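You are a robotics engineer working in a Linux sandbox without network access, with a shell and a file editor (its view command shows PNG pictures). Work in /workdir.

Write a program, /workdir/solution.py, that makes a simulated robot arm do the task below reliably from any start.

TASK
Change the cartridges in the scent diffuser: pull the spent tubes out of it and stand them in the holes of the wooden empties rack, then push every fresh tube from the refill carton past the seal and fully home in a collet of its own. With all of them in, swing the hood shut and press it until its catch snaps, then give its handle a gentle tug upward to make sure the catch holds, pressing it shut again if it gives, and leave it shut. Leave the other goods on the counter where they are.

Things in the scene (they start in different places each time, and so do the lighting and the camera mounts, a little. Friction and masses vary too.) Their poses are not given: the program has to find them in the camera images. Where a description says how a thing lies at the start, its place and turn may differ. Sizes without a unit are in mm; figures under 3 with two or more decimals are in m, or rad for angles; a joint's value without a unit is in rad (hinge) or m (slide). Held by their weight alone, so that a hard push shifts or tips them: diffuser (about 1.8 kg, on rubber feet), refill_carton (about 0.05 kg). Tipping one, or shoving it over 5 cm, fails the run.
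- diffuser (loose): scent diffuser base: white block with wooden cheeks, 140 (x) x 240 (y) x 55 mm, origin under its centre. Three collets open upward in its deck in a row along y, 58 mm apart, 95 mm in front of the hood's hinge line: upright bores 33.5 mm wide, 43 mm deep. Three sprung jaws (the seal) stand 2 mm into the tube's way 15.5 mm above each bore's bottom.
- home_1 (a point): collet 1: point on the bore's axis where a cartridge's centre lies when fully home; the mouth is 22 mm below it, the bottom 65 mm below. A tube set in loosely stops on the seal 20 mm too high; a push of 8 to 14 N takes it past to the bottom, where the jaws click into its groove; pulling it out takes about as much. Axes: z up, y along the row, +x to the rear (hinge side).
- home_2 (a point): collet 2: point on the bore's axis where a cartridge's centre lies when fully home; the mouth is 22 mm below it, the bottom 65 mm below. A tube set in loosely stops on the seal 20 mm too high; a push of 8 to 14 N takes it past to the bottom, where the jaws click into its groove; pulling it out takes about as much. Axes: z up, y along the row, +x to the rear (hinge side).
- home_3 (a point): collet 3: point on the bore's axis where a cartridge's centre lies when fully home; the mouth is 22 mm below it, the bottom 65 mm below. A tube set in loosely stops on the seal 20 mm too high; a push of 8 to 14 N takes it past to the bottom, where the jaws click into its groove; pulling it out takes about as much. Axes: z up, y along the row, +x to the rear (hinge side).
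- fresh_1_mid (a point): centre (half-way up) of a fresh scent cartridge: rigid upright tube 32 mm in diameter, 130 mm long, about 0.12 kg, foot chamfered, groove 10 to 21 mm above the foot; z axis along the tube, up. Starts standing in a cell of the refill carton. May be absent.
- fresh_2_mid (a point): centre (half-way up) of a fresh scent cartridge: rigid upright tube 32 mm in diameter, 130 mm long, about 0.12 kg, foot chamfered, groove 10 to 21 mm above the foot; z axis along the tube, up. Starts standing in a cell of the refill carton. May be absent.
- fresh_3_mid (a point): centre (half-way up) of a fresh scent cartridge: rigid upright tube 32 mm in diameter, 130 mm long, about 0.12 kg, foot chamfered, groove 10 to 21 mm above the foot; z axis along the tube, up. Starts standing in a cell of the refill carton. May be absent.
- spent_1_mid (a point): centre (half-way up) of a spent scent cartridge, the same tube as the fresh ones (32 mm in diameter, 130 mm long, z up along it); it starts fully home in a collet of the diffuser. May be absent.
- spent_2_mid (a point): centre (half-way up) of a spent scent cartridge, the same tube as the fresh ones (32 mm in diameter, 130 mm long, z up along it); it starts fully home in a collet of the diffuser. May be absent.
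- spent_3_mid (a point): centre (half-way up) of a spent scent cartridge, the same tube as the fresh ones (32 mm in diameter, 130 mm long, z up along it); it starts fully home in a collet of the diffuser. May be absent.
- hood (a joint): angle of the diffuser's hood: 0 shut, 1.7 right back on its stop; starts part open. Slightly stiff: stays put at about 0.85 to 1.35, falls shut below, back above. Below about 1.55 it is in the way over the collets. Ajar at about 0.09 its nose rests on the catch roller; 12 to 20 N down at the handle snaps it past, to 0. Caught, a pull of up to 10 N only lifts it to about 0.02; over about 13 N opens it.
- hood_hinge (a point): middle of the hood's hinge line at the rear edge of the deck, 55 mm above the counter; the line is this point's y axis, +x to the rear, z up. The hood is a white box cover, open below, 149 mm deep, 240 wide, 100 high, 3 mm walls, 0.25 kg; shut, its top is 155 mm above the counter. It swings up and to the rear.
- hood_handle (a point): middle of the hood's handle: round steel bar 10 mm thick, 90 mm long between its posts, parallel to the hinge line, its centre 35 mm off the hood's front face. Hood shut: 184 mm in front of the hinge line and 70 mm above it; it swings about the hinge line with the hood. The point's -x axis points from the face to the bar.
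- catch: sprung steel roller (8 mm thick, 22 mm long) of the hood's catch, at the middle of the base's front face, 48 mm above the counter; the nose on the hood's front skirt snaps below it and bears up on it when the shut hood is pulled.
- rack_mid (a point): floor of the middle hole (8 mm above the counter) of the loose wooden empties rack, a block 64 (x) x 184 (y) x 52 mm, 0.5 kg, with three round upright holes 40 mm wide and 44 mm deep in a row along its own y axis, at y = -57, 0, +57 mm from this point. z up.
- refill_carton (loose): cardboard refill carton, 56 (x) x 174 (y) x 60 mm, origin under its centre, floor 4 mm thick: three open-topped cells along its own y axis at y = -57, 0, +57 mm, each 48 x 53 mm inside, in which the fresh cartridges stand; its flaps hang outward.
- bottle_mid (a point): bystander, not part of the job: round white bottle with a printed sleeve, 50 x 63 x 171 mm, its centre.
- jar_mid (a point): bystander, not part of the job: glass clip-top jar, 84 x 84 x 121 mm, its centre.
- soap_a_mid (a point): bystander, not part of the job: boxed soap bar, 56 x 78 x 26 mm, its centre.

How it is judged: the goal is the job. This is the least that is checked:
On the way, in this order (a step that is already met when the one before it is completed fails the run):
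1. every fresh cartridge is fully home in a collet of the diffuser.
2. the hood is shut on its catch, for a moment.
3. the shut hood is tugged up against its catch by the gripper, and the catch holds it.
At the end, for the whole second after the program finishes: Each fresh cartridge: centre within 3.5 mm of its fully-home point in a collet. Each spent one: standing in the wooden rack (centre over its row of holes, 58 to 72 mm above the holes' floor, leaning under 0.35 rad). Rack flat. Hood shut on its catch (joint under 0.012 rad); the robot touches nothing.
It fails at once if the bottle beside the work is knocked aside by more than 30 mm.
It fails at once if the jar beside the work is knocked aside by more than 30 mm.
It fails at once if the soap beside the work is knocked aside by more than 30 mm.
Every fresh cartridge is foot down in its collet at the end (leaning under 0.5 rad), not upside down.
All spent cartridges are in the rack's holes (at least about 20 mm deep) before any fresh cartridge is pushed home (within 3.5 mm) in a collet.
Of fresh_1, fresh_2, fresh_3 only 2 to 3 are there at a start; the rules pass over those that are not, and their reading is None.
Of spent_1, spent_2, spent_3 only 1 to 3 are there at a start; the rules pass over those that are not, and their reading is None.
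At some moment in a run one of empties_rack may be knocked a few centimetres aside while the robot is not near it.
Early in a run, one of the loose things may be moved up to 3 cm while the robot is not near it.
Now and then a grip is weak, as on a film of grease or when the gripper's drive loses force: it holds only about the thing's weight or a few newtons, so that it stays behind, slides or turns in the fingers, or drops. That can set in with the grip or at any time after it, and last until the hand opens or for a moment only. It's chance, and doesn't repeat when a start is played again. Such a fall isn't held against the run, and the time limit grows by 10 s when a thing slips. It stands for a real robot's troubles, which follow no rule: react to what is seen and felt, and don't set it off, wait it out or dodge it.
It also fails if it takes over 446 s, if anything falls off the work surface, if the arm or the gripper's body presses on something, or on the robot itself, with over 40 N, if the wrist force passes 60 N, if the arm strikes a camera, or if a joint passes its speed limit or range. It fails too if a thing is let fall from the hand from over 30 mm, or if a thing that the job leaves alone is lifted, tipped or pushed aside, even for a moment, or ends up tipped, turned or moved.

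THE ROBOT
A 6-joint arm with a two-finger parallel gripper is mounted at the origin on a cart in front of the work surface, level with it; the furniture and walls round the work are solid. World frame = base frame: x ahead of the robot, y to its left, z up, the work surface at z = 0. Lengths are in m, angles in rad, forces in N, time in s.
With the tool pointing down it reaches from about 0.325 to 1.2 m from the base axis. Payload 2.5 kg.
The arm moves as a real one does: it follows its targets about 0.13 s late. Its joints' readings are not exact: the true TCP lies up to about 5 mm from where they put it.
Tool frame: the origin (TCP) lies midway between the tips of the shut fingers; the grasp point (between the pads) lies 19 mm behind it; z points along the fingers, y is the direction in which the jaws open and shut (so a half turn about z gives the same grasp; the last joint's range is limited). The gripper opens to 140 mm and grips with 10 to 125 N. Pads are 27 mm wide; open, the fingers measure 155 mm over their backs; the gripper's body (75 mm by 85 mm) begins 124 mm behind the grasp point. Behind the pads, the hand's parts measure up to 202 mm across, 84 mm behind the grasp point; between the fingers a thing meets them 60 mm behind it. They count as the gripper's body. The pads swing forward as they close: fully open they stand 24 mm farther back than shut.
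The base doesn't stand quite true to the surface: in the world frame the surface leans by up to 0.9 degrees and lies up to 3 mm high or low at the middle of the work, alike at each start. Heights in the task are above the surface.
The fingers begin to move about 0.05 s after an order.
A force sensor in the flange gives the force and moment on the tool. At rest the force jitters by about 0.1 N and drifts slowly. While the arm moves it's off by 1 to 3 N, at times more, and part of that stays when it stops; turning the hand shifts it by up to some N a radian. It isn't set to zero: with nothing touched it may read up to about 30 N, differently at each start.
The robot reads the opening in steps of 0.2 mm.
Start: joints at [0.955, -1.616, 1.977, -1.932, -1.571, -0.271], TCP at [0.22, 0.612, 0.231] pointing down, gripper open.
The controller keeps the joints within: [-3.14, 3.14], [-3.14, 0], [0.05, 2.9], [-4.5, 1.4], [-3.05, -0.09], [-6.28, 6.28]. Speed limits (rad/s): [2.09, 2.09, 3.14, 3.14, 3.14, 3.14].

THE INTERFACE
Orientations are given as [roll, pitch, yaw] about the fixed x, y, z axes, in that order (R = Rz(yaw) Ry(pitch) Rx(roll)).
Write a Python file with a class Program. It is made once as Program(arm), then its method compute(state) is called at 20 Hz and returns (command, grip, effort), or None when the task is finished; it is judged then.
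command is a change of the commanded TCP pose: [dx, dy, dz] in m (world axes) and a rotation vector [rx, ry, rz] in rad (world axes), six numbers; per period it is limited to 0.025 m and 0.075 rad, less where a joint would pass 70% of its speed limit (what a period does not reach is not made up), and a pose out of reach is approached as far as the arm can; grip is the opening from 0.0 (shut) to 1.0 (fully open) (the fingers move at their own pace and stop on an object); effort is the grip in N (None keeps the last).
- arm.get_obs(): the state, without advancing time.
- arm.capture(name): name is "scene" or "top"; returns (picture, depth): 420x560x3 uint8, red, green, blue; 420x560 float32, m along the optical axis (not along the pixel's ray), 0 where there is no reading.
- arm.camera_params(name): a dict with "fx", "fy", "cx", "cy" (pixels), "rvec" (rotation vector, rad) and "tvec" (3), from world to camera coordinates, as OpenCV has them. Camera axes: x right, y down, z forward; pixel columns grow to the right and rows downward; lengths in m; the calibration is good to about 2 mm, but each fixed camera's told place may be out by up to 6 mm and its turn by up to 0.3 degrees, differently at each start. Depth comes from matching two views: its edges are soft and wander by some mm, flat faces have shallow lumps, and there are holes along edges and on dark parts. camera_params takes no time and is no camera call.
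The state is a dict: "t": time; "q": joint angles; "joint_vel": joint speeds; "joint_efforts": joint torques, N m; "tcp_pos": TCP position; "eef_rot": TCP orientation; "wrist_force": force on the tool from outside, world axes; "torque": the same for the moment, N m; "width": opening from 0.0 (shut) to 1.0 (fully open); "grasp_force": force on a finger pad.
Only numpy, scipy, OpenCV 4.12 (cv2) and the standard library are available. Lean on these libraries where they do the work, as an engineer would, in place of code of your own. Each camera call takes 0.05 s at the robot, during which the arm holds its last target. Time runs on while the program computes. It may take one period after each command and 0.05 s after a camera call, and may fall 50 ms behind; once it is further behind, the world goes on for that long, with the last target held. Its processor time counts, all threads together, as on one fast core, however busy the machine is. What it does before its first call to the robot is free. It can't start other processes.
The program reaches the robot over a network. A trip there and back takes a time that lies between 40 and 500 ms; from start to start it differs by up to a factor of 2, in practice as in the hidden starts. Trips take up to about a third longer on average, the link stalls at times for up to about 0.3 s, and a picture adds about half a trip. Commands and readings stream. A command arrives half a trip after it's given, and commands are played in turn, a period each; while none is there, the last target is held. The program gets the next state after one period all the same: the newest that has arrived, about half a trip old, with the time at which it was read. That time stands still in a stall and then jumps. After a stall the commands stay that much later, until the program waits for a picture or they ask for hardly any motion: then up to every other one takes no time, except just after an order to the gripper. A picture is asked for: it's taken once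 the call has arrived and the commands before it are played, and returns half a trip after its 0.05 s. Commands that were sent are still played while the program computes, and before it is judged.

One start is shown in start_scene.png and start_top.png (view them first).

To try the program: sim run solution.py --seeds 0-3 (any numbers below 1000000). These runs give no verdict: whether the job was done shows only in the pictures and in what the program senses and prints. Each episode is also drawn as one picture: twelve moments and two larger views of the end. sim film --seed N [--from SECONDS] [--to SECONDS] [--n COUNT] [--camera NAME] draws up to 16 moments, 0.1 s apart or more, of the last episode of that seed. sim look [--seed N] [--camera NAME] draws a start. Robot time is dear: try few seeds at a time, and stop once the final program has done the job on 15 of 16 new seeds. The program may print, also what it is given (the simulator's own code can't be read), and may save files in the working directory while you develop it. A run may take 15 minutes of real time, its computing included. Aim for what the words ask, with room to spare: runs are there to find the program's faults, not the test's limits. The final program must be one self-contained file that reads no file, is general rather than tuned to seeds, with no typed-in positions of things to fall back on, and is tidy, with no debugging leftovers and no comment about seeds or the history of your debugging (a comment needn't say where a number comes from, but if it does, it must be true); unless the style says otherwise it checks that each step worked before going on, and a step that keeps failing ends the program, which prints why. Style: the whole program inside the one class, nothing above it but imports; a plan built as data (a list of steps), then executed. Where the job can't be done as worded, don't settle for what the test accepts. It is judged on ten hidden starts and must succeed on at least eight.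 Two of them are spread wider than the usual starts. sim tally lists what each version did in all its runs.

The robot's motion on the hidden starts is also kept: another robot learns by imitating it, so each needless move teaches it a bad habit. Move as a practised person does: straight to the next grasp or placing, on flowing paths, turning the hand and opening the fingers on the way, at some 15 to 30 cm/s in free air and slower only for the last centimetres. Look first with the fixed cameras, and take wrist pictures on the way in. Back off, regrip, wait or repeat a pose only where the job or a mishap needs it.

View /workdir/start_scene.png

View /workdir/start_top.png

```bash
cd /workdir; ls -la; sim --help; sim run --help; sim film --help; sim look --help; nproc; python3 -c "import numpy, scipy, cv2; print(numpy.__version__, scipy.__version__)"; python3 -c "import matplotlib"
```

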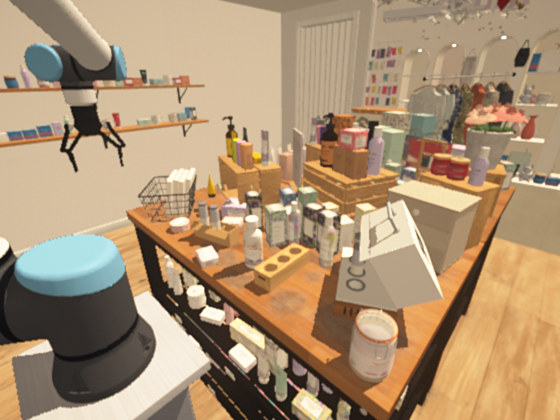

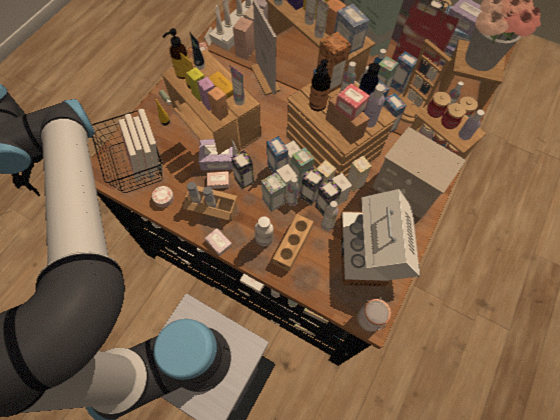

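```text
total 768
drwxr-xr-x  3 agent agent   4096 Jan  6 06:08 .
drwxr-xr-x 23 root  root    4096 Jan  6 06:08 ..
drwxr-xr-x  2 agent agent   4096 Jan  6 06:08 pics
-rw-r--r--  1 agent agent 330919 Jan  1  1970 start_scene.png
-rw-r--r--  1 agent agent 441702 Jan  1  1970 start_top.png
usage: sim [-h] {run,look,film,tally} ...

positional arguments:
  {run,look,film,tally}

options:
  -h, --help            show this help message and exit
usage: sim run [-h] [--seeds SEEDS] [--film] program

positional arguments:
  program

options:
  -h, --help     show this help message and exit
  --seeds SEEDS
  --film
usage: sim film [-h] [--seed SEED] [--from START] [--to STOP] [--n N]
                [--camera CAMERA]

options:
  -h, --help       show this help message and exit
  --seed SEED
  --from START
  --to STOP
  --n N
  --camera CAMERA
usage: sim look [-h] [--seed SEED] [--camera CAMERA]

options:
  -h, --help       show this help message and exit
  --seed SEED
  --camera CAMERA
4
2.3.5 1.16.1
Traceback (most recent call last):
  File "<string>", line 1, in <module>
    import matplotlib
ModuleNotFoundError: No module named 'matplotlib'
```

```bash
cd /workdir; mkdir -p data; cat > cap.py <<'E'
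import numpy as np, pickle, time, os
class Program:
    def __init__(s, arm):
        s.arm=arm; s.n=0
    def compute(s, st):
        d={'st':st}
        for n in ('scene','top'):
            d[n]=[s.arm.capture(n) for _ in range(2)]; d[n+'_p']=s.arm.camera_params(n)
        print(st, s.arm.get_obs()['t'], d['scene_p'], d['top_p'])
        print([a for a in dir(s.arm) if not a.startswith('_')])
        pickle.dump(d,open('/workdir/data/cap_%d.pkl'%int(time.time()*1000),'wb'))
        return None
E
for i in 0 1 2 3; do sim run cap.py --seeds $i; f=$(ls -t data/cap_* | head -1); mv $f data/s$i.pkl; done; ls data pics
```

```text
seed 0: ran (4.17 s)
  peaks (forces smoothed over 0.04 s; joint_speed as a share of its limit): {'wrist_N': 0.03, 'joint_speed': 0.0}
  printed:
    {'t': 0.0, 'q': array([ 0.954988  , -1.61630643,  1.97742277, -1.93189556, -1.57079844,
           -0.27103104]), 'joint_vel': array([ 0.00076201, -0.00048606, -0.00162851, -0.00037971, -0.00171742,
           -0.00016298]), 'joint_efforts': array([-2.18334350e-01, -4.08339613e+01, -4.46255450e+01, -4.26621158e+00,
           -1.55311912e-02,  5.96237261e-03]), 'tcp_pos': array([0.21971301, 0.61174016, 0.23120221]), 'eef_rot': array([-3.14159011e+00,  1.70571063e-05,  1.22601904e+00]), 'wrist_force': array([ 2.30898738,  4.02255175, -6.71128024]), 'torque': array([ 0.09752762, -0.13251106, -0.04505539]), 'grasp_force': 0.0, 'width': 0.9994285714285714} 2.6667 {'fx': 279.40903472638126, 'fy': 279.40903472638126, 'cx': 275.3164504483427, 'cy': 209.16142752289696, 'rvec': array([ 1.90379875, -0.77675168,  0.42714202]), 'tvec': array([-0.35129972,  0.29605263,  0.62841257])} {'fx': 414.4202837361938, 'fy': 414.4202837361938, 'cx': 273.8866268509599, 'cy': 214.49448639117267, 'rvec': array([ 2.3588401 , -1.42223397,  0.29459517]), 'tvec': array([-0.21944314,  0.48028676,  1.27445554])}
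    ['MotionError', 'camera_params', 'capture', 'get_obs']
1 run
seed 1: ran (3.3 s)
  peaks (forces smoothed over 0.04 s; joint_speed as a share of its limit): {'wrist_N': 0.03, 'joint_speed': 0.0}
  printed:
    {'t': 0.0, 'q': array([ 0.95500246, -1.61629318,  1.97740261, -1.93190995, -1.57079436,
           -0.2709928 ]), 'joint_vel': array([-0.00015383,  0.00015954, -0.00143318,  0.00011637,  0.00083107,
            0.0009926 ]), 'joint_efforts': array([-2.15069876e-01, -4.08537016e+01, -4.46180943e+01, -4.26397597e+00,
            1.10384030e-03,  1.39594404e-02]), 'tcp_pos': array([0.21971289, 0.61175822, 0.23120883]), 'eef_rot': array([-3.14159188e+00, -4.56559532e-06,  1.22599526e+00]), 'wrist_force': array([ 0.48428149, -4.13093486, -1.73858395]), 'torque': array([-0.03659493,  0.01998082, -0.04475146]), 'grasp_force': 0.0, 'width': 0.9994285714285714} 1.8583 {'fx': 279.40903472638126, 'fy': 279.40903472638126, 'cx': 275.3164504483427, 'cy': 209.16142752289696, 'rvec': array([ 1.91279585, -0.76174854,  0.45313988]), 'tvec': array([-0.36456501,  0.30151298,  0.60340536])} {'fx': 414.4202837361938, 'fy': 414.4202837361938, 'cx': 273.8866268509599, 'cy': 214.49448639117267, 'rvec': array([ 2.36381571, -1.44660399,  0.26604128]), 'tvec': array([-0.21177399,  0.44765008,  1.28481808])}
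    ['MotionError', 'camera_params', 'capture', 'get_obs']
1 run
seed 2: ran (4.16 s)
  peaks (forces smoothed over 0.04 s; joint_speed as a share of its limit): {'wrist_N': 0.03, 'joint_speed': 0.0}
  printed:
    {'t': 0.0, 'q': array([ 0.95502192, -1.61629268,  1.97741191, -1.9318969 , -1.57081009,
           -0.2709812 ]), 'joint_vel': array([-0.00031898, -0.00066733,  0.00053995,  0.00064933,  0.00018935,
           -0.00113681]), 'joint_efforts': array([-2.18280271e-01, -4.08669712e+01, -4.46261333e+01, -4.26651168e+00,
           -1.41652320e-02, -1.09029347e-02]), 'tcp_pos': array([0.2196999 , 0.61175113, 0.23120087]), 'eef_rot': array([3.14158438e+00, 2.16517062e-05, 1.22600312e+00]), 'wrist_force': array([-0.17635014, -1.33068091, -5.83824449]), 'torque': array([ 0.04975783,  0.08038346, -0.01873244]), 'grasp_force': 0.0, 'width': 0.9994285714285714} 2.65 {'fx': 279.40903472638126, 'fy': 279.40903472638126, 'cx': 275.3164504483427, 'cy': 209.16142752289696, 'rvec': array([ 1.92707582, -0.75704862,  0.45319163]), 'tvec': array([-0.36331898,  0.28431719,  0.63480642])} {'fx': 414.4202837361938, 'fy': 414.4202837361938, 'cx': 273.8866268509599, 'cy': 214.49448639117267, 'rvec': array([ 2.34466428, -1.45020059,  0.27728691]), 'tvec': array([-0.21094683,  0.46758411,  1.30967364])}
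    ['MotionError', 'camera_params', 'capture', 'get_obs']
1 run
seed 3: ran (3.59 s)
  peaks (forces smoothed over 0.04 s; joint_speed as a share of its limit): {'wrist_N': 0.03, 'joint_speed': 0.0}
  printed:
    {'t': 0.0, 'q': array([ 0.9550079 , -1.61629528,  1.97739747, -1.93189855, -1.5707749 ,
           -0.27100042]), 'joint_vel': array([-0.00053709,  0.0005878 , -0.00015731,  0.00091296, -0.00087476,
           -0.0008258 ]), 'joint_efforts': array([-2.30879811e-01, -4.08892655e+01, -4.46295247e+01, -4.24962278e+00,
           -7.06149912e-03, -2.21796627e-03]), 'tcp_pos': array([0.21970308, 0.61176238, 0.23121214]), 'eef_rot': array([-3.14157202e+00, -5.77461929e-06,  1.22600831e+00]), 'wrist_force': array([1.98869556, 0.19167531, 0.57572204]), 'torque': array([ 0.00046416, -0.02693514, -0.0085935 ]), 'grasp_force': 0.0, 'width': 0.9994285714285714} 2.1167 {'fx': 279.40903472638126, 'fy': 279.40903472638126, 'cx': 275.3164504483427, 'cy': 209.16142752289696, 'rvec': array([ 1.93299258, -0.70797876,  0.45717832]), 'tvec': array([-0.35962618,  0.29028077,  0.62720358])} {'fx': 414.4202837361938, 'fy': 414.4202837361938, 'cx': 273.8866268509599, 'cy': 214.49448639117267, 'rvec': array([ 2.3816653 , -1.40299971,  0.27340745]), 'tvec': array([-0.22734838,  0.4581575 ,  1.30515897])}
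    ['MotionError', 'camera_params', 'capture', 'get_obs']
1 run
data:
s0.pkl
s1.pkl
s2.pkl
s3.pkl

pics:
```

```bash
cd /workdir; cat > viz.py <<'E'
import numpy as np, pickle, cv2, sys
def cloud(dep,p):
    v,u=np.mgrid[:420,:560]
    P=np.stack([(u-p['cx'])/p['fx']*dep,(v-p['cy'])/p['fy']*dep,dep],-1)
    R=cv2.Rodrigues(np.array(p['rvec']))[0]
    return (P-p['tvec'])@R
def ortho(P,C,res=0.001,x0=0.2,x1=1.0,y0=-0.6,y1=0.6,zmax=0.4,r=1):
    m=(P[:,2]>-0.03)&(P[:,2]<zmax); P=P[m];C=C[m]
    o=np.argsort(P[:,2]);P=P[o];C=C[o]
    H=int((x1-x0)/res);W=int((y1-y0)/res)
    im=np.zeros((H,W,3),np.uint8);hz=np.zeros((H,W,3),np.uint8)
    cm=cv2.applyColorMap(np.clip((P[:,2]+0.01)/0.22*255,0,255).astype(np.uint8)[:,None],cv2.COLORMAP_TURBO)[:,0]
    for p,c,k in zip(P,C,cm):
        pt=(int((y1-p[1])/res),int((x1-p[0])/res))
        cv2.circle(im,pt,r,[int(a) for a in c[::-1]],-1);cv2.circle(hz,pt,r,[int(a) for a in k],-1)
    return im,hz
if __name__=='__main__':
  for s in sys.argv[1:]:
    d=pickle.load(open(f'data/s{s}.pkl','rb'))
    rgb,dep=d['top'][0];P=cloud(dep,d['top_p']);m=dep>0
    a,b=ortho(P[m],rgb[m],r=2)
    cv2.imwrite(f'pics/o{s}.png',np.vstack([a,b]))
    for n in('top','scene'):
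        R=cv2.Rodrigues(d[n+'_p']['rvec'])[0];print(n,-R.T@d[n+'_p']['tvec'])
    t=cv2.resize(rgb[130:350,130:450,::-1],None,fx=4,fy=4,interpolation=cv2.INTER_CUBIC)
    u=cv2.resize(d['scene'][0][0][170:390,140:460,::-1],None,fx=4,fy=4,interpolation=cv2.INTER_CUBIC)
    cv2.imwrite(f'pics/z{s}.png',np.vstack([t,u]))
E
python3 viz.py 0 1 2 3
```

View /workdir/pics/o0.png

View /workdir/pics/z0.png

```text
top [ 0.02954275 -0.25032363  1.35629381]
scene [-0.02048948 -0.57101287  0.52866387]
top [ 0.0292944  -0.26095821  1.35168005]
scene [-0.00430358 -0.55266175  0.53147175]
top [ 0.01572225 -0.26883809  1.38052794]
scene [-0.02510795 -0.57141876  0.53727677]
top [ 0.03094486 -0.26920109  1.37535766]
scene [-0.01553168 -0.55979569  0.54163253]
```

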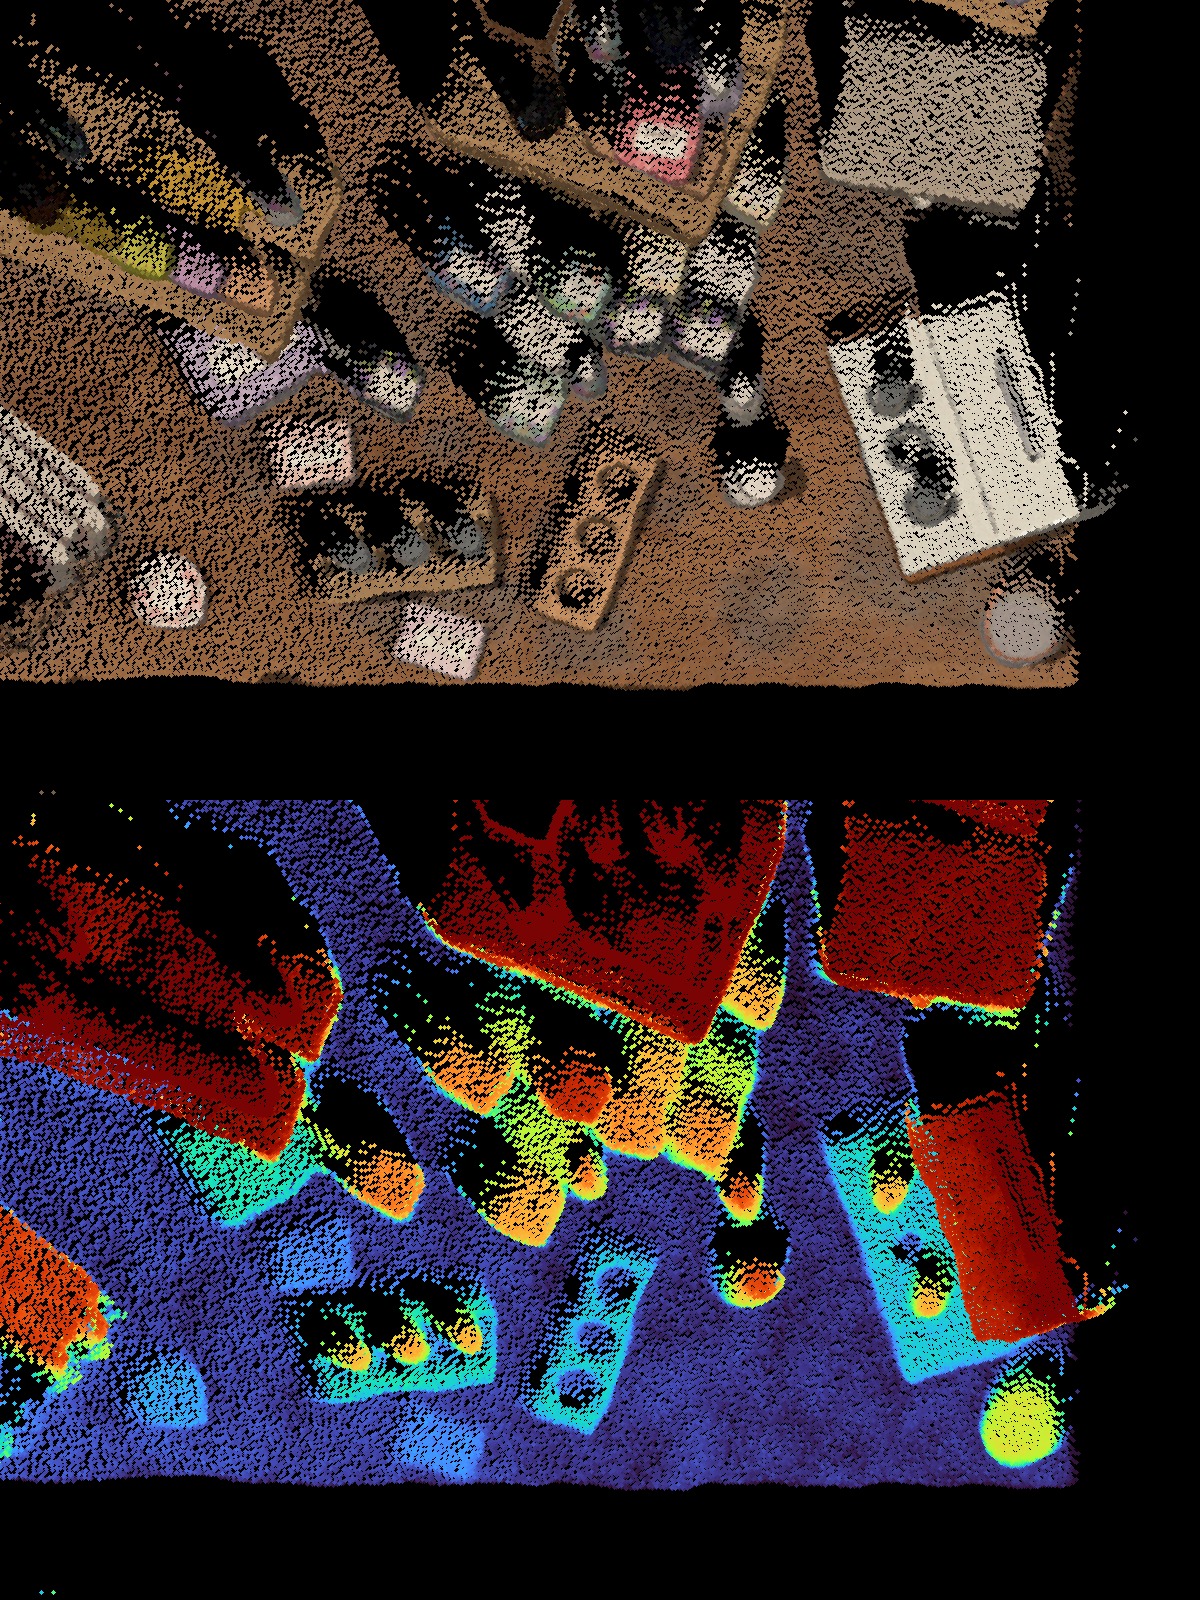

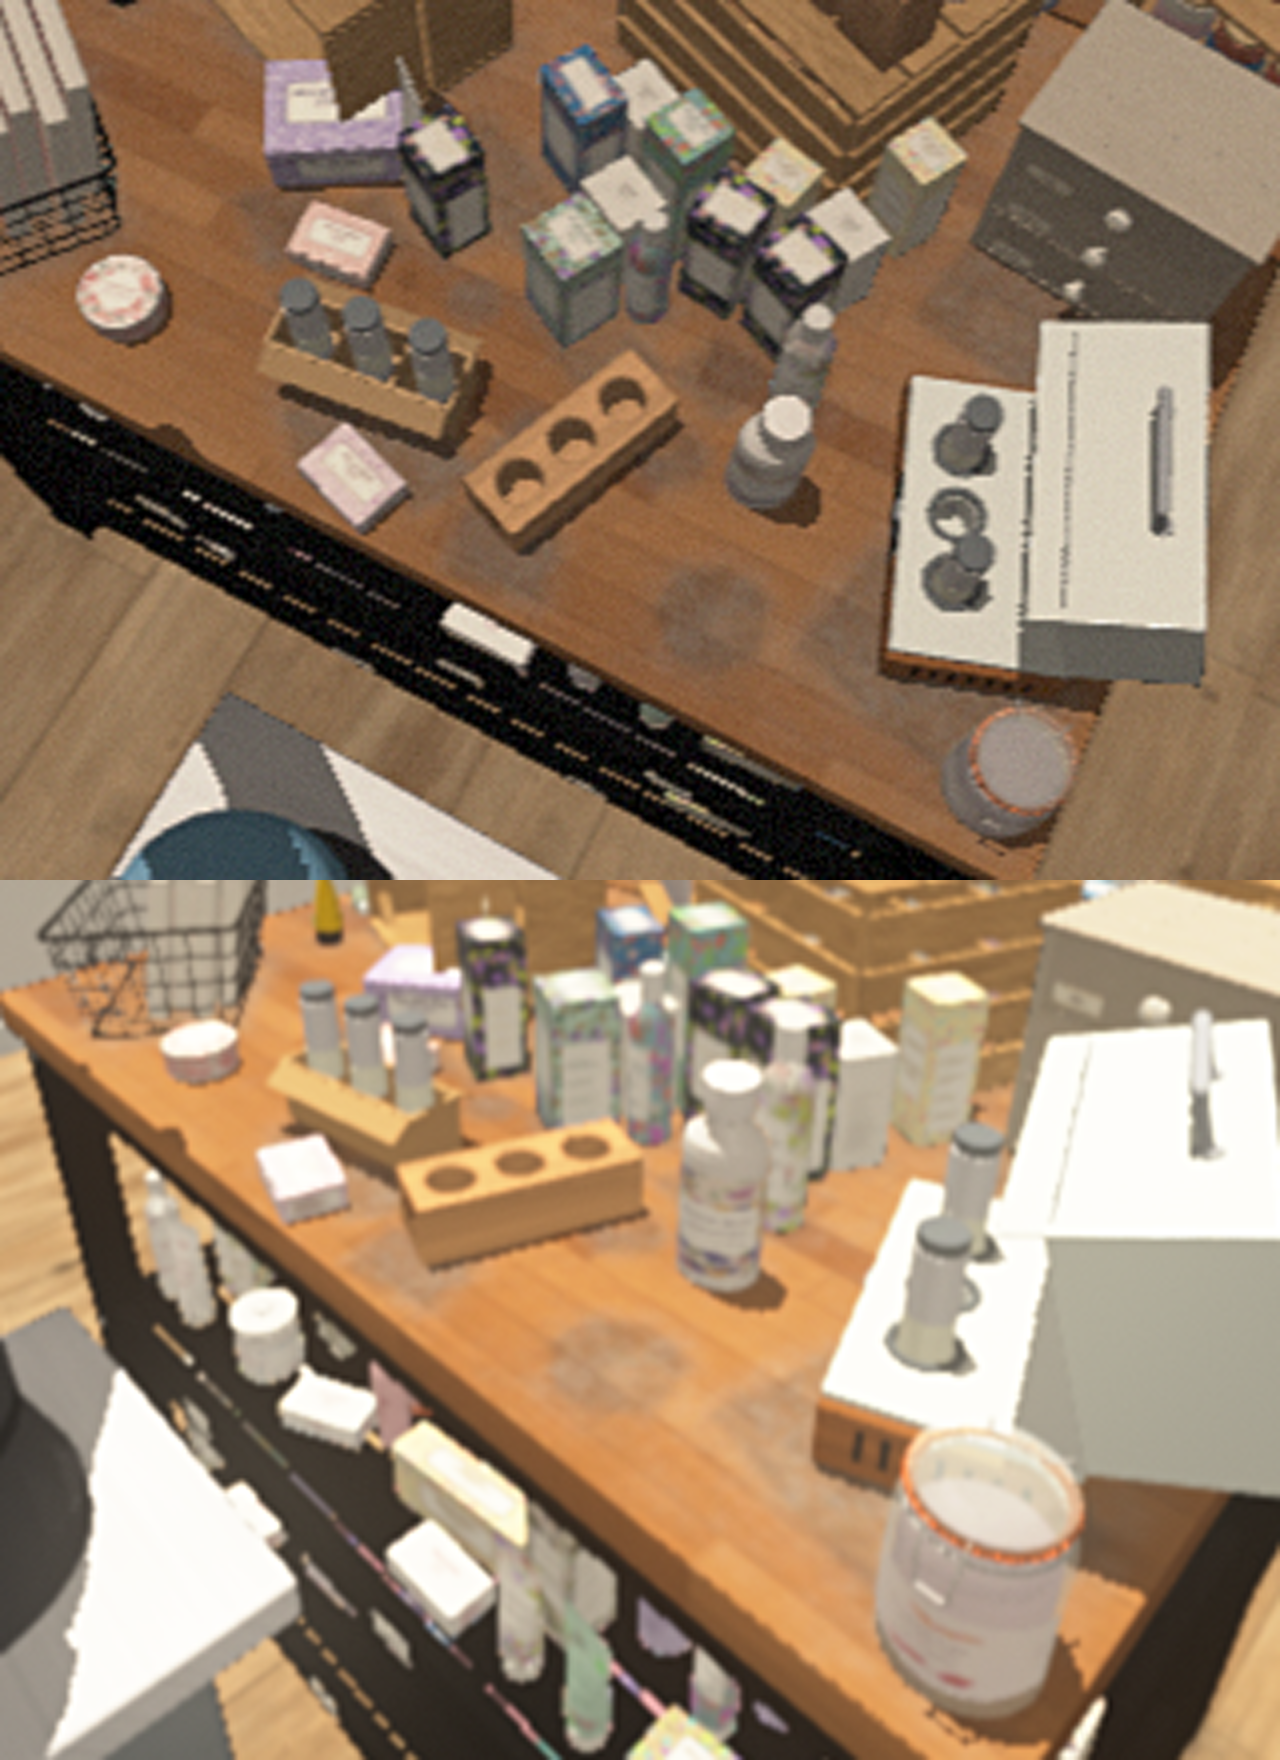

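```bash
cd /workdir; for i in 4 5 6 7 8 9 10 11; do sim run cap.py --seeds $i >/dev/null; f=$(ls -t data/cap_* | head -1); mv $f data/s$i.pkl; done; python3 - <<'E'
from viz import *
ims=[];sc=[]
for s in range(12):
    d=pickle.load(open(f'data/s{s}.pkl','rb'))
    ims.append(cv2.resize(d['top'][0][0][130:350,130:450,::-1],None,fx=2,fy=2,interpolation=cv2.INTER_CUBIC))
    sc.append(cv2.resize(d['scene'][0][0][170:390,140:460,::-1],None,fx=2,fy=2,interpolation=cv2.INTER_CUBIC))
cv2.imwrite('pics/all.png',np.vstack([np.hstack(ims[i:i+3]) for i in range(0,12,3)]))
cv2.imwrite('pics/all2.png',np.vstack([np.hstack(sc[i:i+3]) for i in range(0,12,3)]))
E
sim look --seed 0 --camera wrist; sim look --seed 0; sim tally
```

View /workdir/pics/all.png

View /workdir/pics/all2.png

```text
picture: /workdir/pics/look_2.png
version 1, cap.py: 12 runs, on seeds 0-11; peak wrist force 0 N, highest fall 0 mm, largest shift of a thing to be left alone 0 mm
The program as it stands hasn't run.
refused: cameras: scene, top
```

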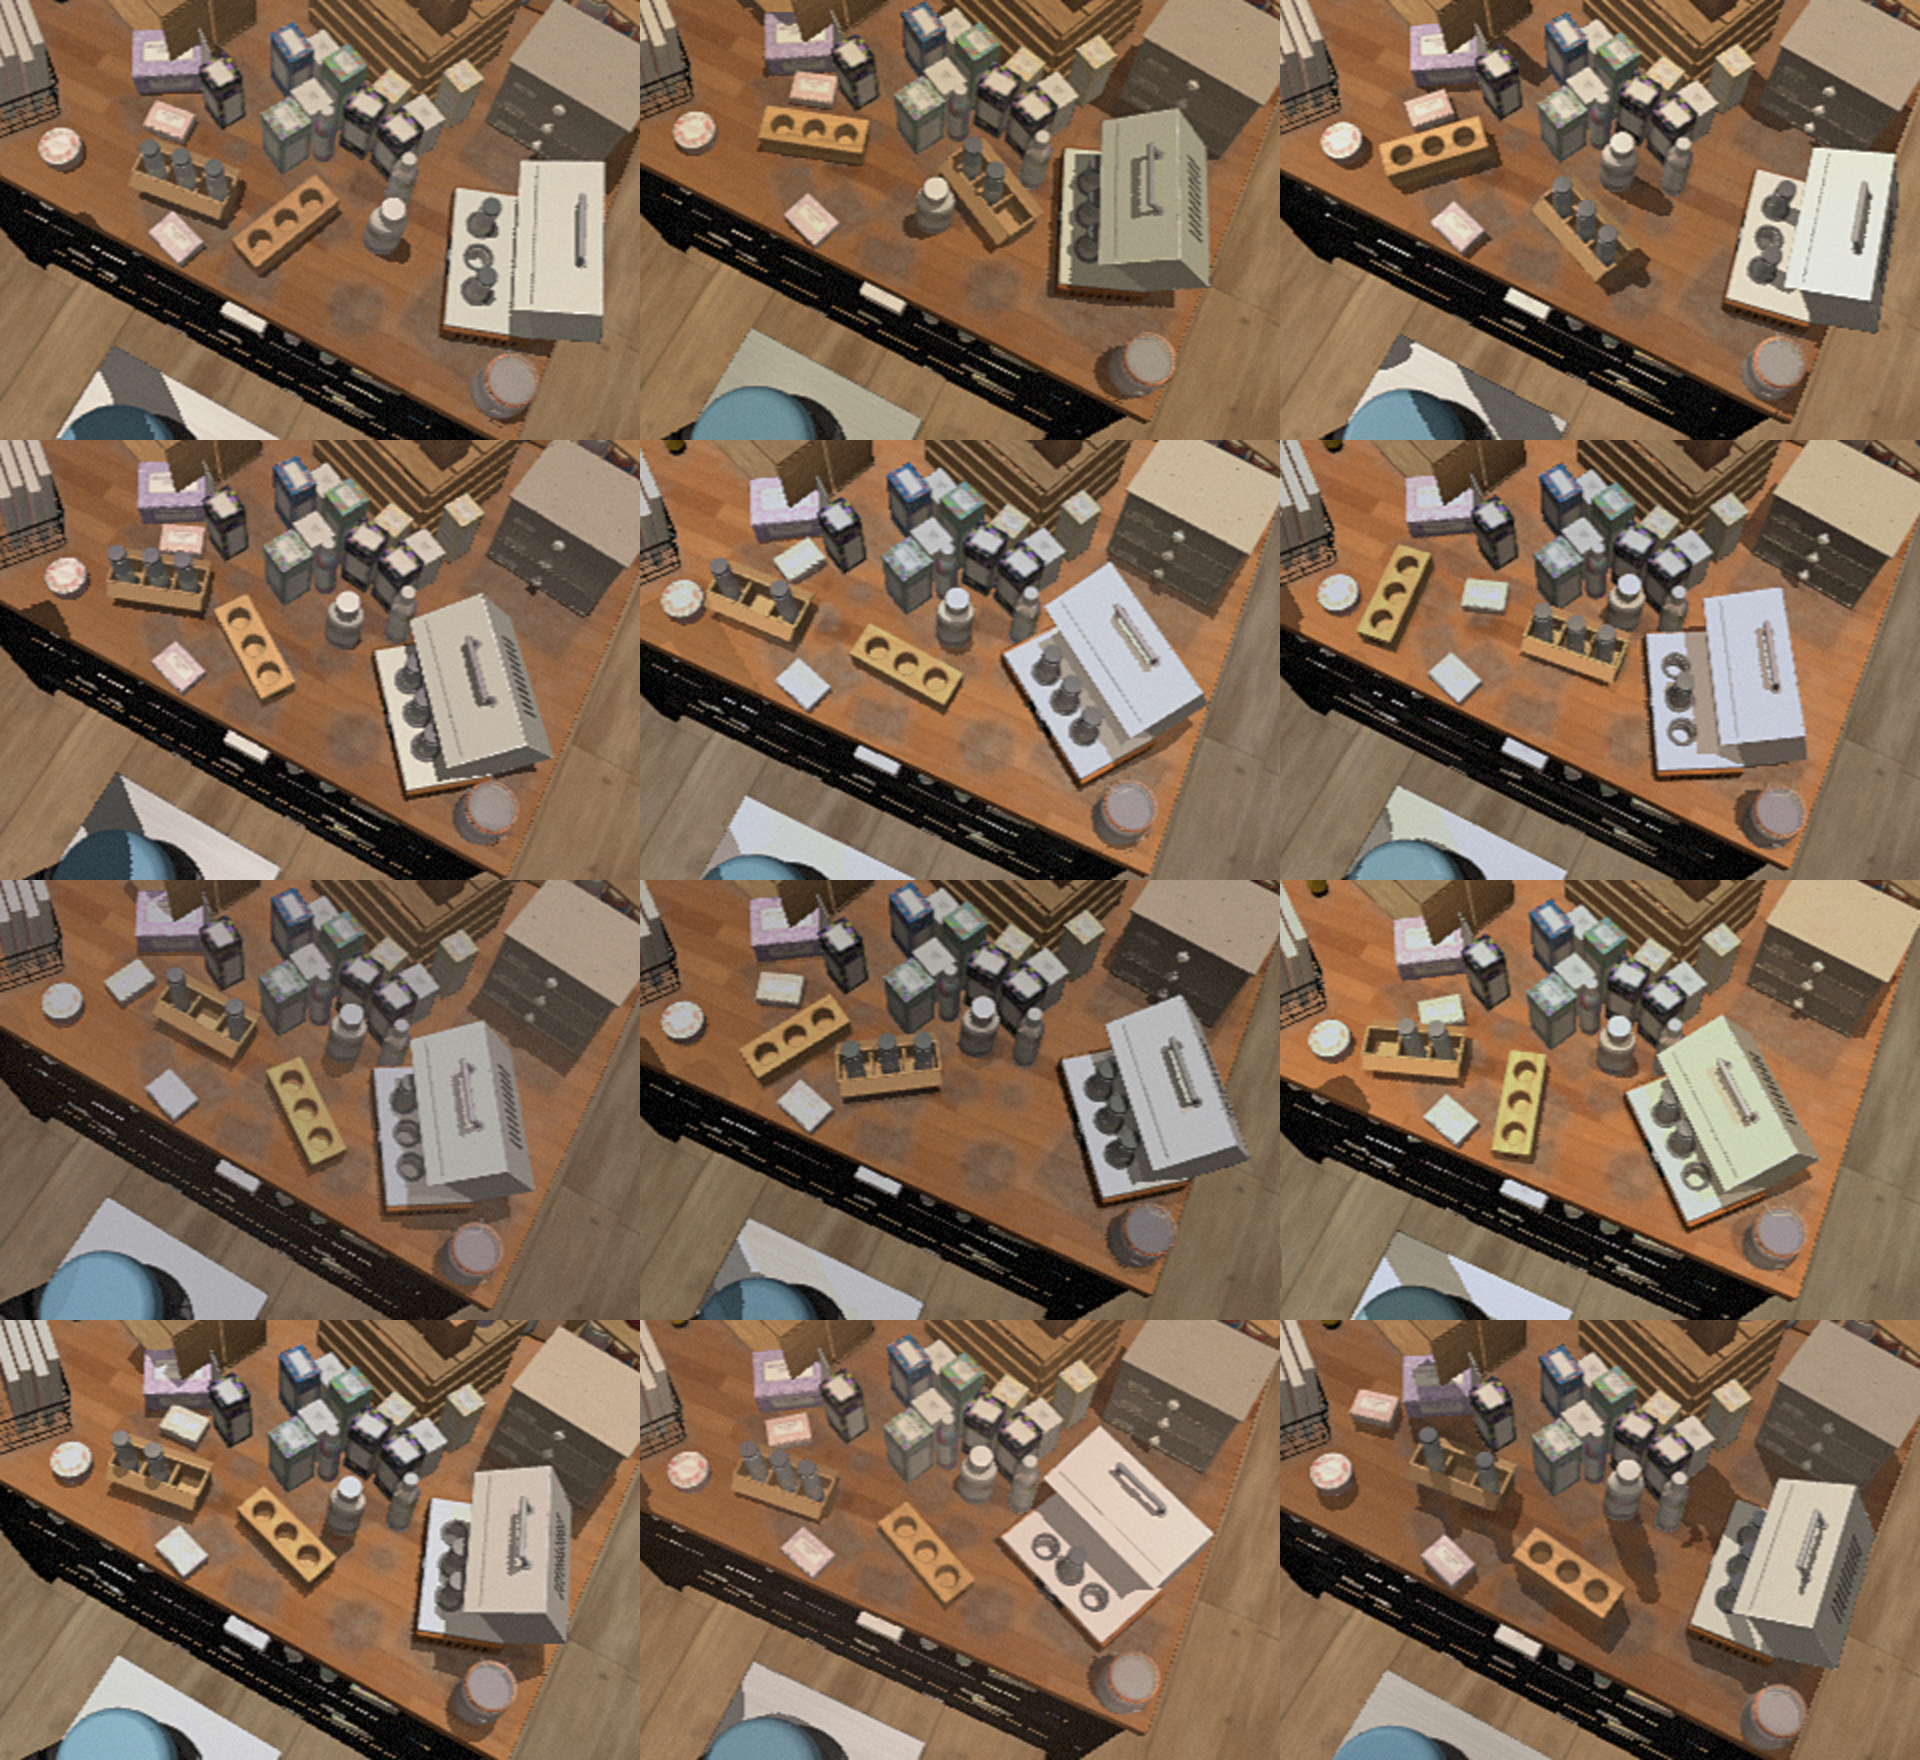

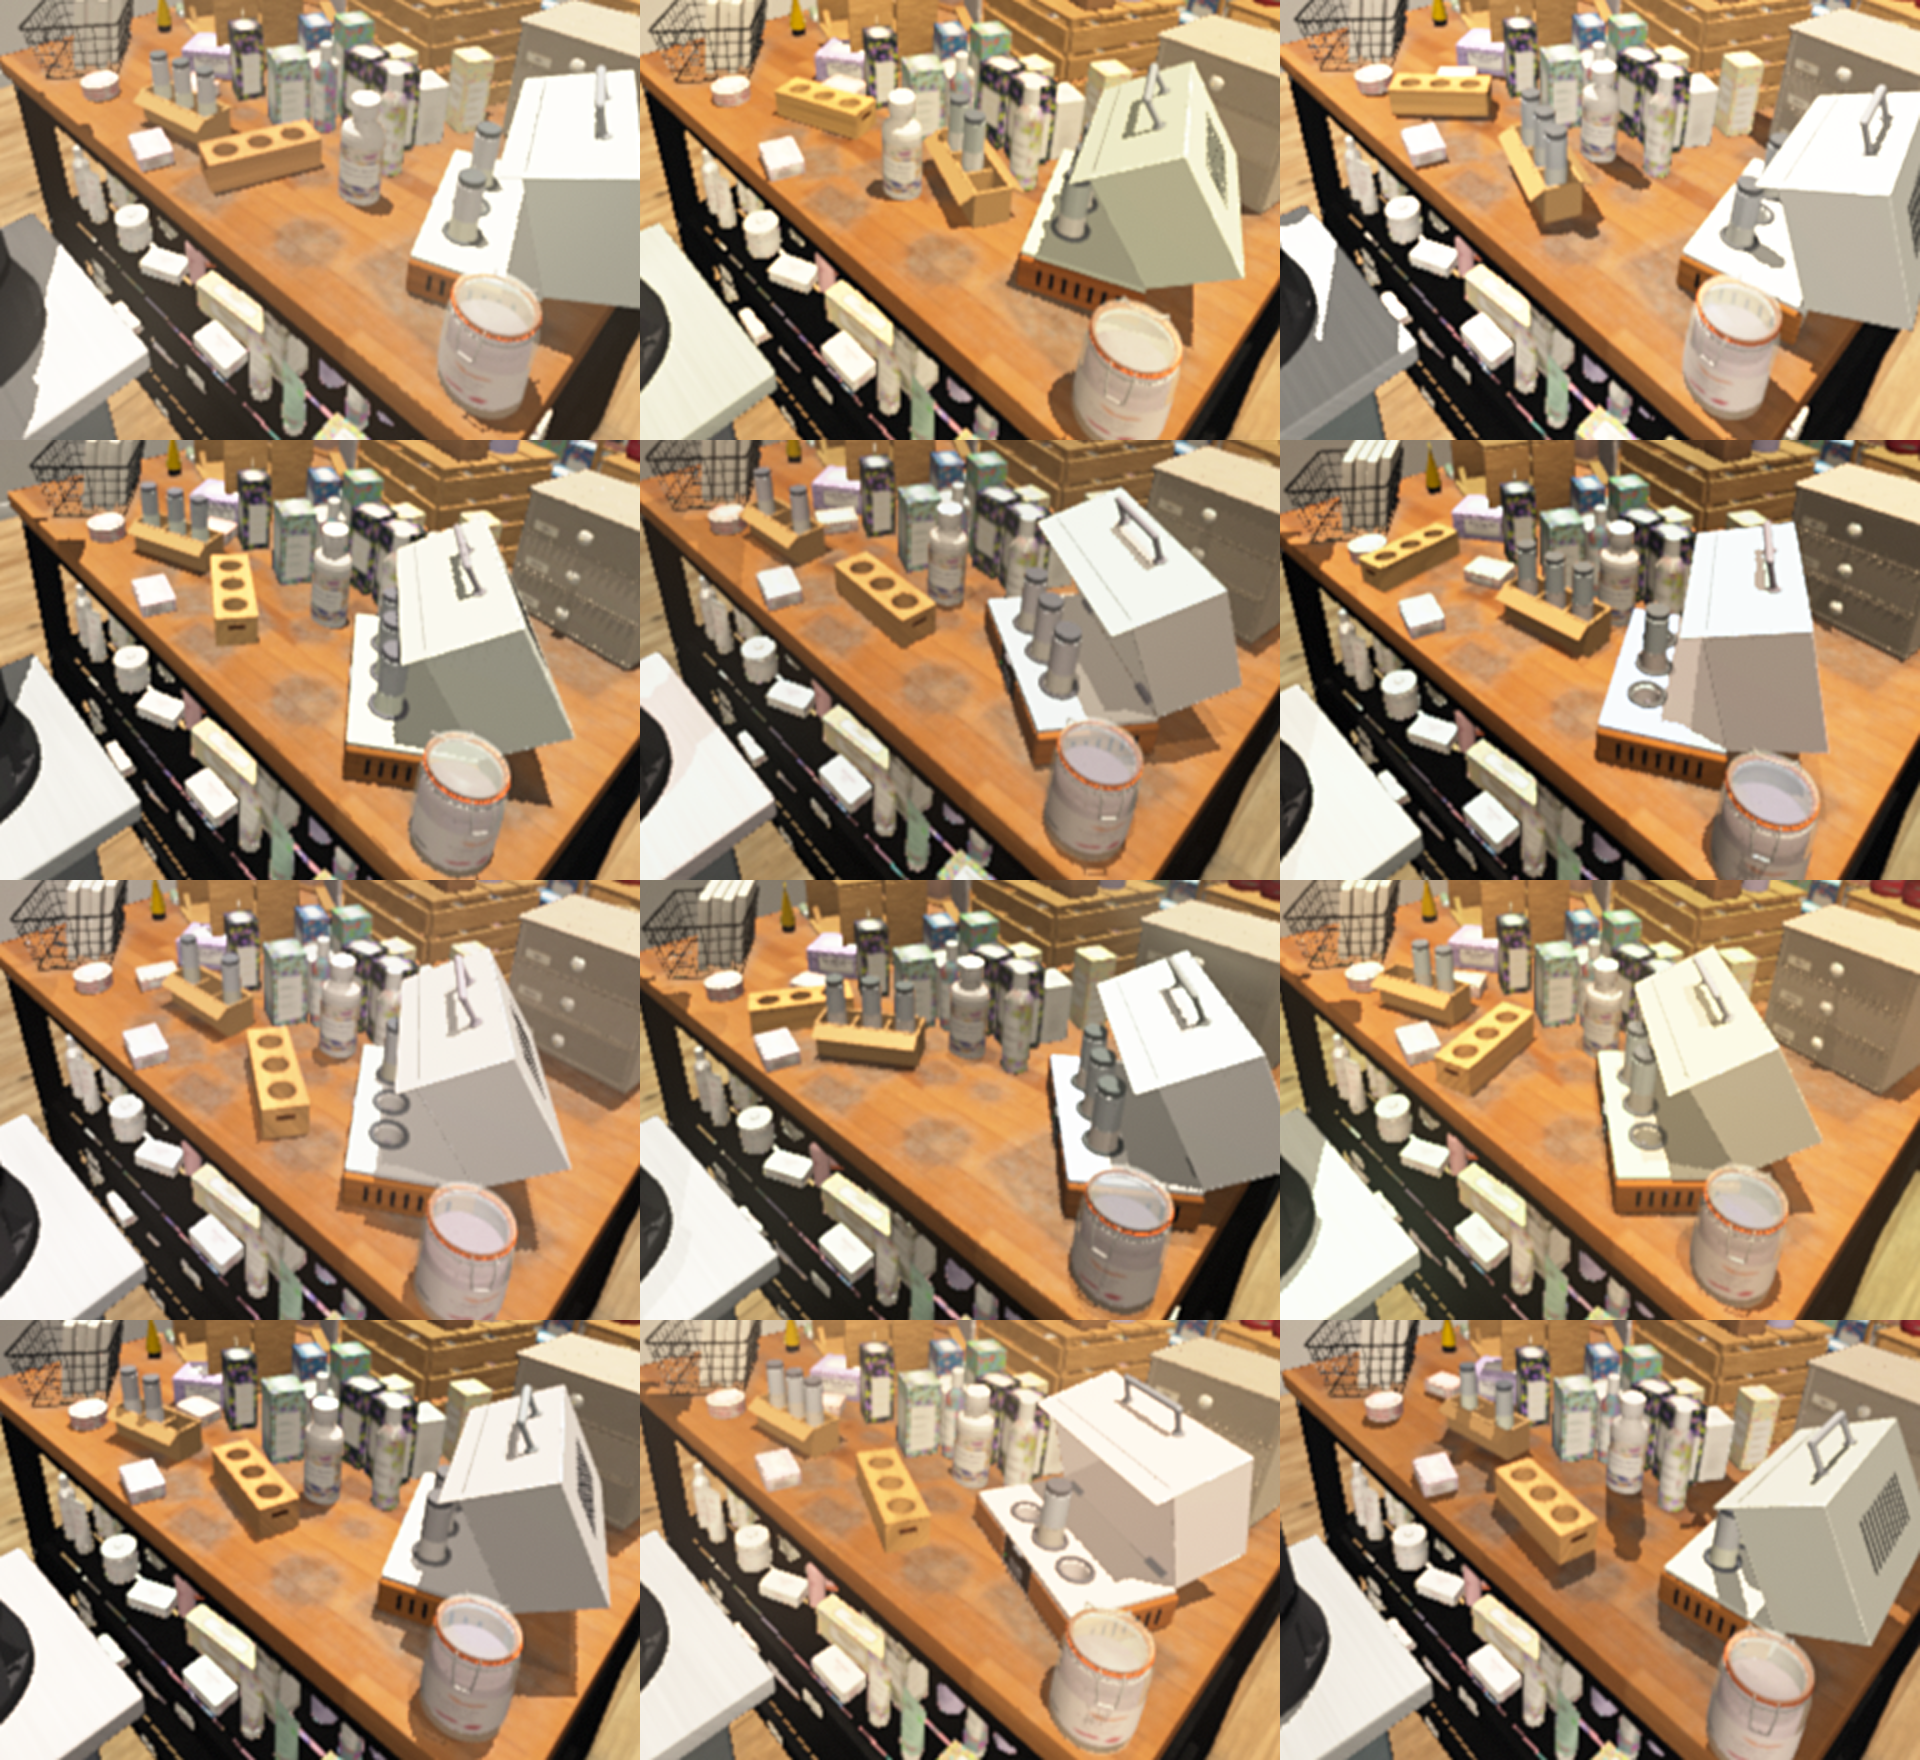

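```bash
cd /workdir; python3 - <<'E'
from viz import *
np.set_printoptions(precision=4,suppress=True)
for s in range(12):
    d=pickle.load(open(f'data/s{s}.pkl','rb'))
    o=[]
    for n in('top','scene'):
        dep=d[n][0][1];P=cloud(dep,d[n+'_p']);Q=P[dep>0]
        Q=Q[(Q[:,0]>.3)&(Q[:,0]<.8)&(abs(Q[:,1])<.5)&(abs(Q[:,2])<.025)]
        A=np.c_[Q[:,0]-.5,Q[:,1],np.ones(len(Q))];m=np.ones(len(Q),bool)
        for t in(.01,.006,.004,.004,.004):
            c=np.linalg.lstsq(A[m],Q[m,2],rcond=None)[0];r=Q[:,2]-A@c;m=abs(r)<t
        d2=d[n][1][1];k=(dep>0)&(d2>0)&(abs(P[...,2])<.01)
        o+=[*c,r[m].std(),np.median(abs(dep-d2)[k])]
    print(s,np.array(o))
ims=[]
for s in (0,5):
  d=pickle.load(open(f'data/s{s}.pkl','rb'))
  row=[]
  for n,sl in(('top',np.s_[150:320,170:440]),('scene',np.s_[180:350,180:450])):
    dep=d[n][0][1];P=cloud(dep,d[n+'_p'])
    c=cv2.applyColorMap(np.clip((P[...,2]+.01)/.27*255,0,255).astype(np.uint8),cv2.COLORMAP_TURBO);c[dep==0]=0
    row.append(cv2.resize(c[sl],None,fx=3.5,fy=3.5,interpolation=cv2.INTER_NEAREST))
  ims.append(np.hstack(row))
cv2.imwrite('pics/d.png',np.vstack(ims))
E
```

View /workdir/pics/d.png

View /workdir/pics/look_2.png

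```text
0 [-0.0016  0.012   0.0017  0.0021  0.0034 -0.0056  0.0168 -0.0013  0.0016
  0.0015]
1 [-0.      0.0157  0.0031  0.0022  0.0034 -0.0046  0.0149 -0.008   0.0016
  0.0015]
2 [-0.0025  0.0146 -0.0014  0.0021  0.0036 -0.0022  0.0166 -0.0039  0.0016
  0.0015]
3 [-0.006   0.0094 -0.0025  0.0021  0.0036 -0.0021  0.0096 -0.004   0.0016
  0.0014]
4 [-0.0037  0.0134 -0.0089  0.0021  0.0037 -0.0066  0.0125  0.0006  0.0016
  0.0014]
5 [-0.004   0.0158 -0.0036  0.0022  0.0037 -0.0062  0.0105 -0.0052  0.0016
  0.0015]
6 [ 0.001   0.0115 -0.0003  0.0022  0.0036 -0.0044  0.012  -0.0013  0.0016
  0.0015]
7 [ 0.      0.015   0.0017  0.0021  0.0033 -0.0045  0.0137 -0.0081  0.0016
  0.0016]
8 [-0.0033  0.0149 -0.0003  0.0022  0.0036 -0.0009  0.009  -0.0029  0.0017
  0.0015]
9 [ 0.0018  0.0127 -0.0049  0.0022  0.0036 -0.0027  0.0165  0.0009  0.0016
  0.0014]
10 [-0.0006  0.019   0.0005  0.0021  0.0036 -0.0042  0.0151  0.0025  0.0016
  0.0014]
11 [-0.0058  0.0125 -0.0051  0.0021  0.0036 -0.008   0.0108 -0.0056  0.0016
  0.0015]
```

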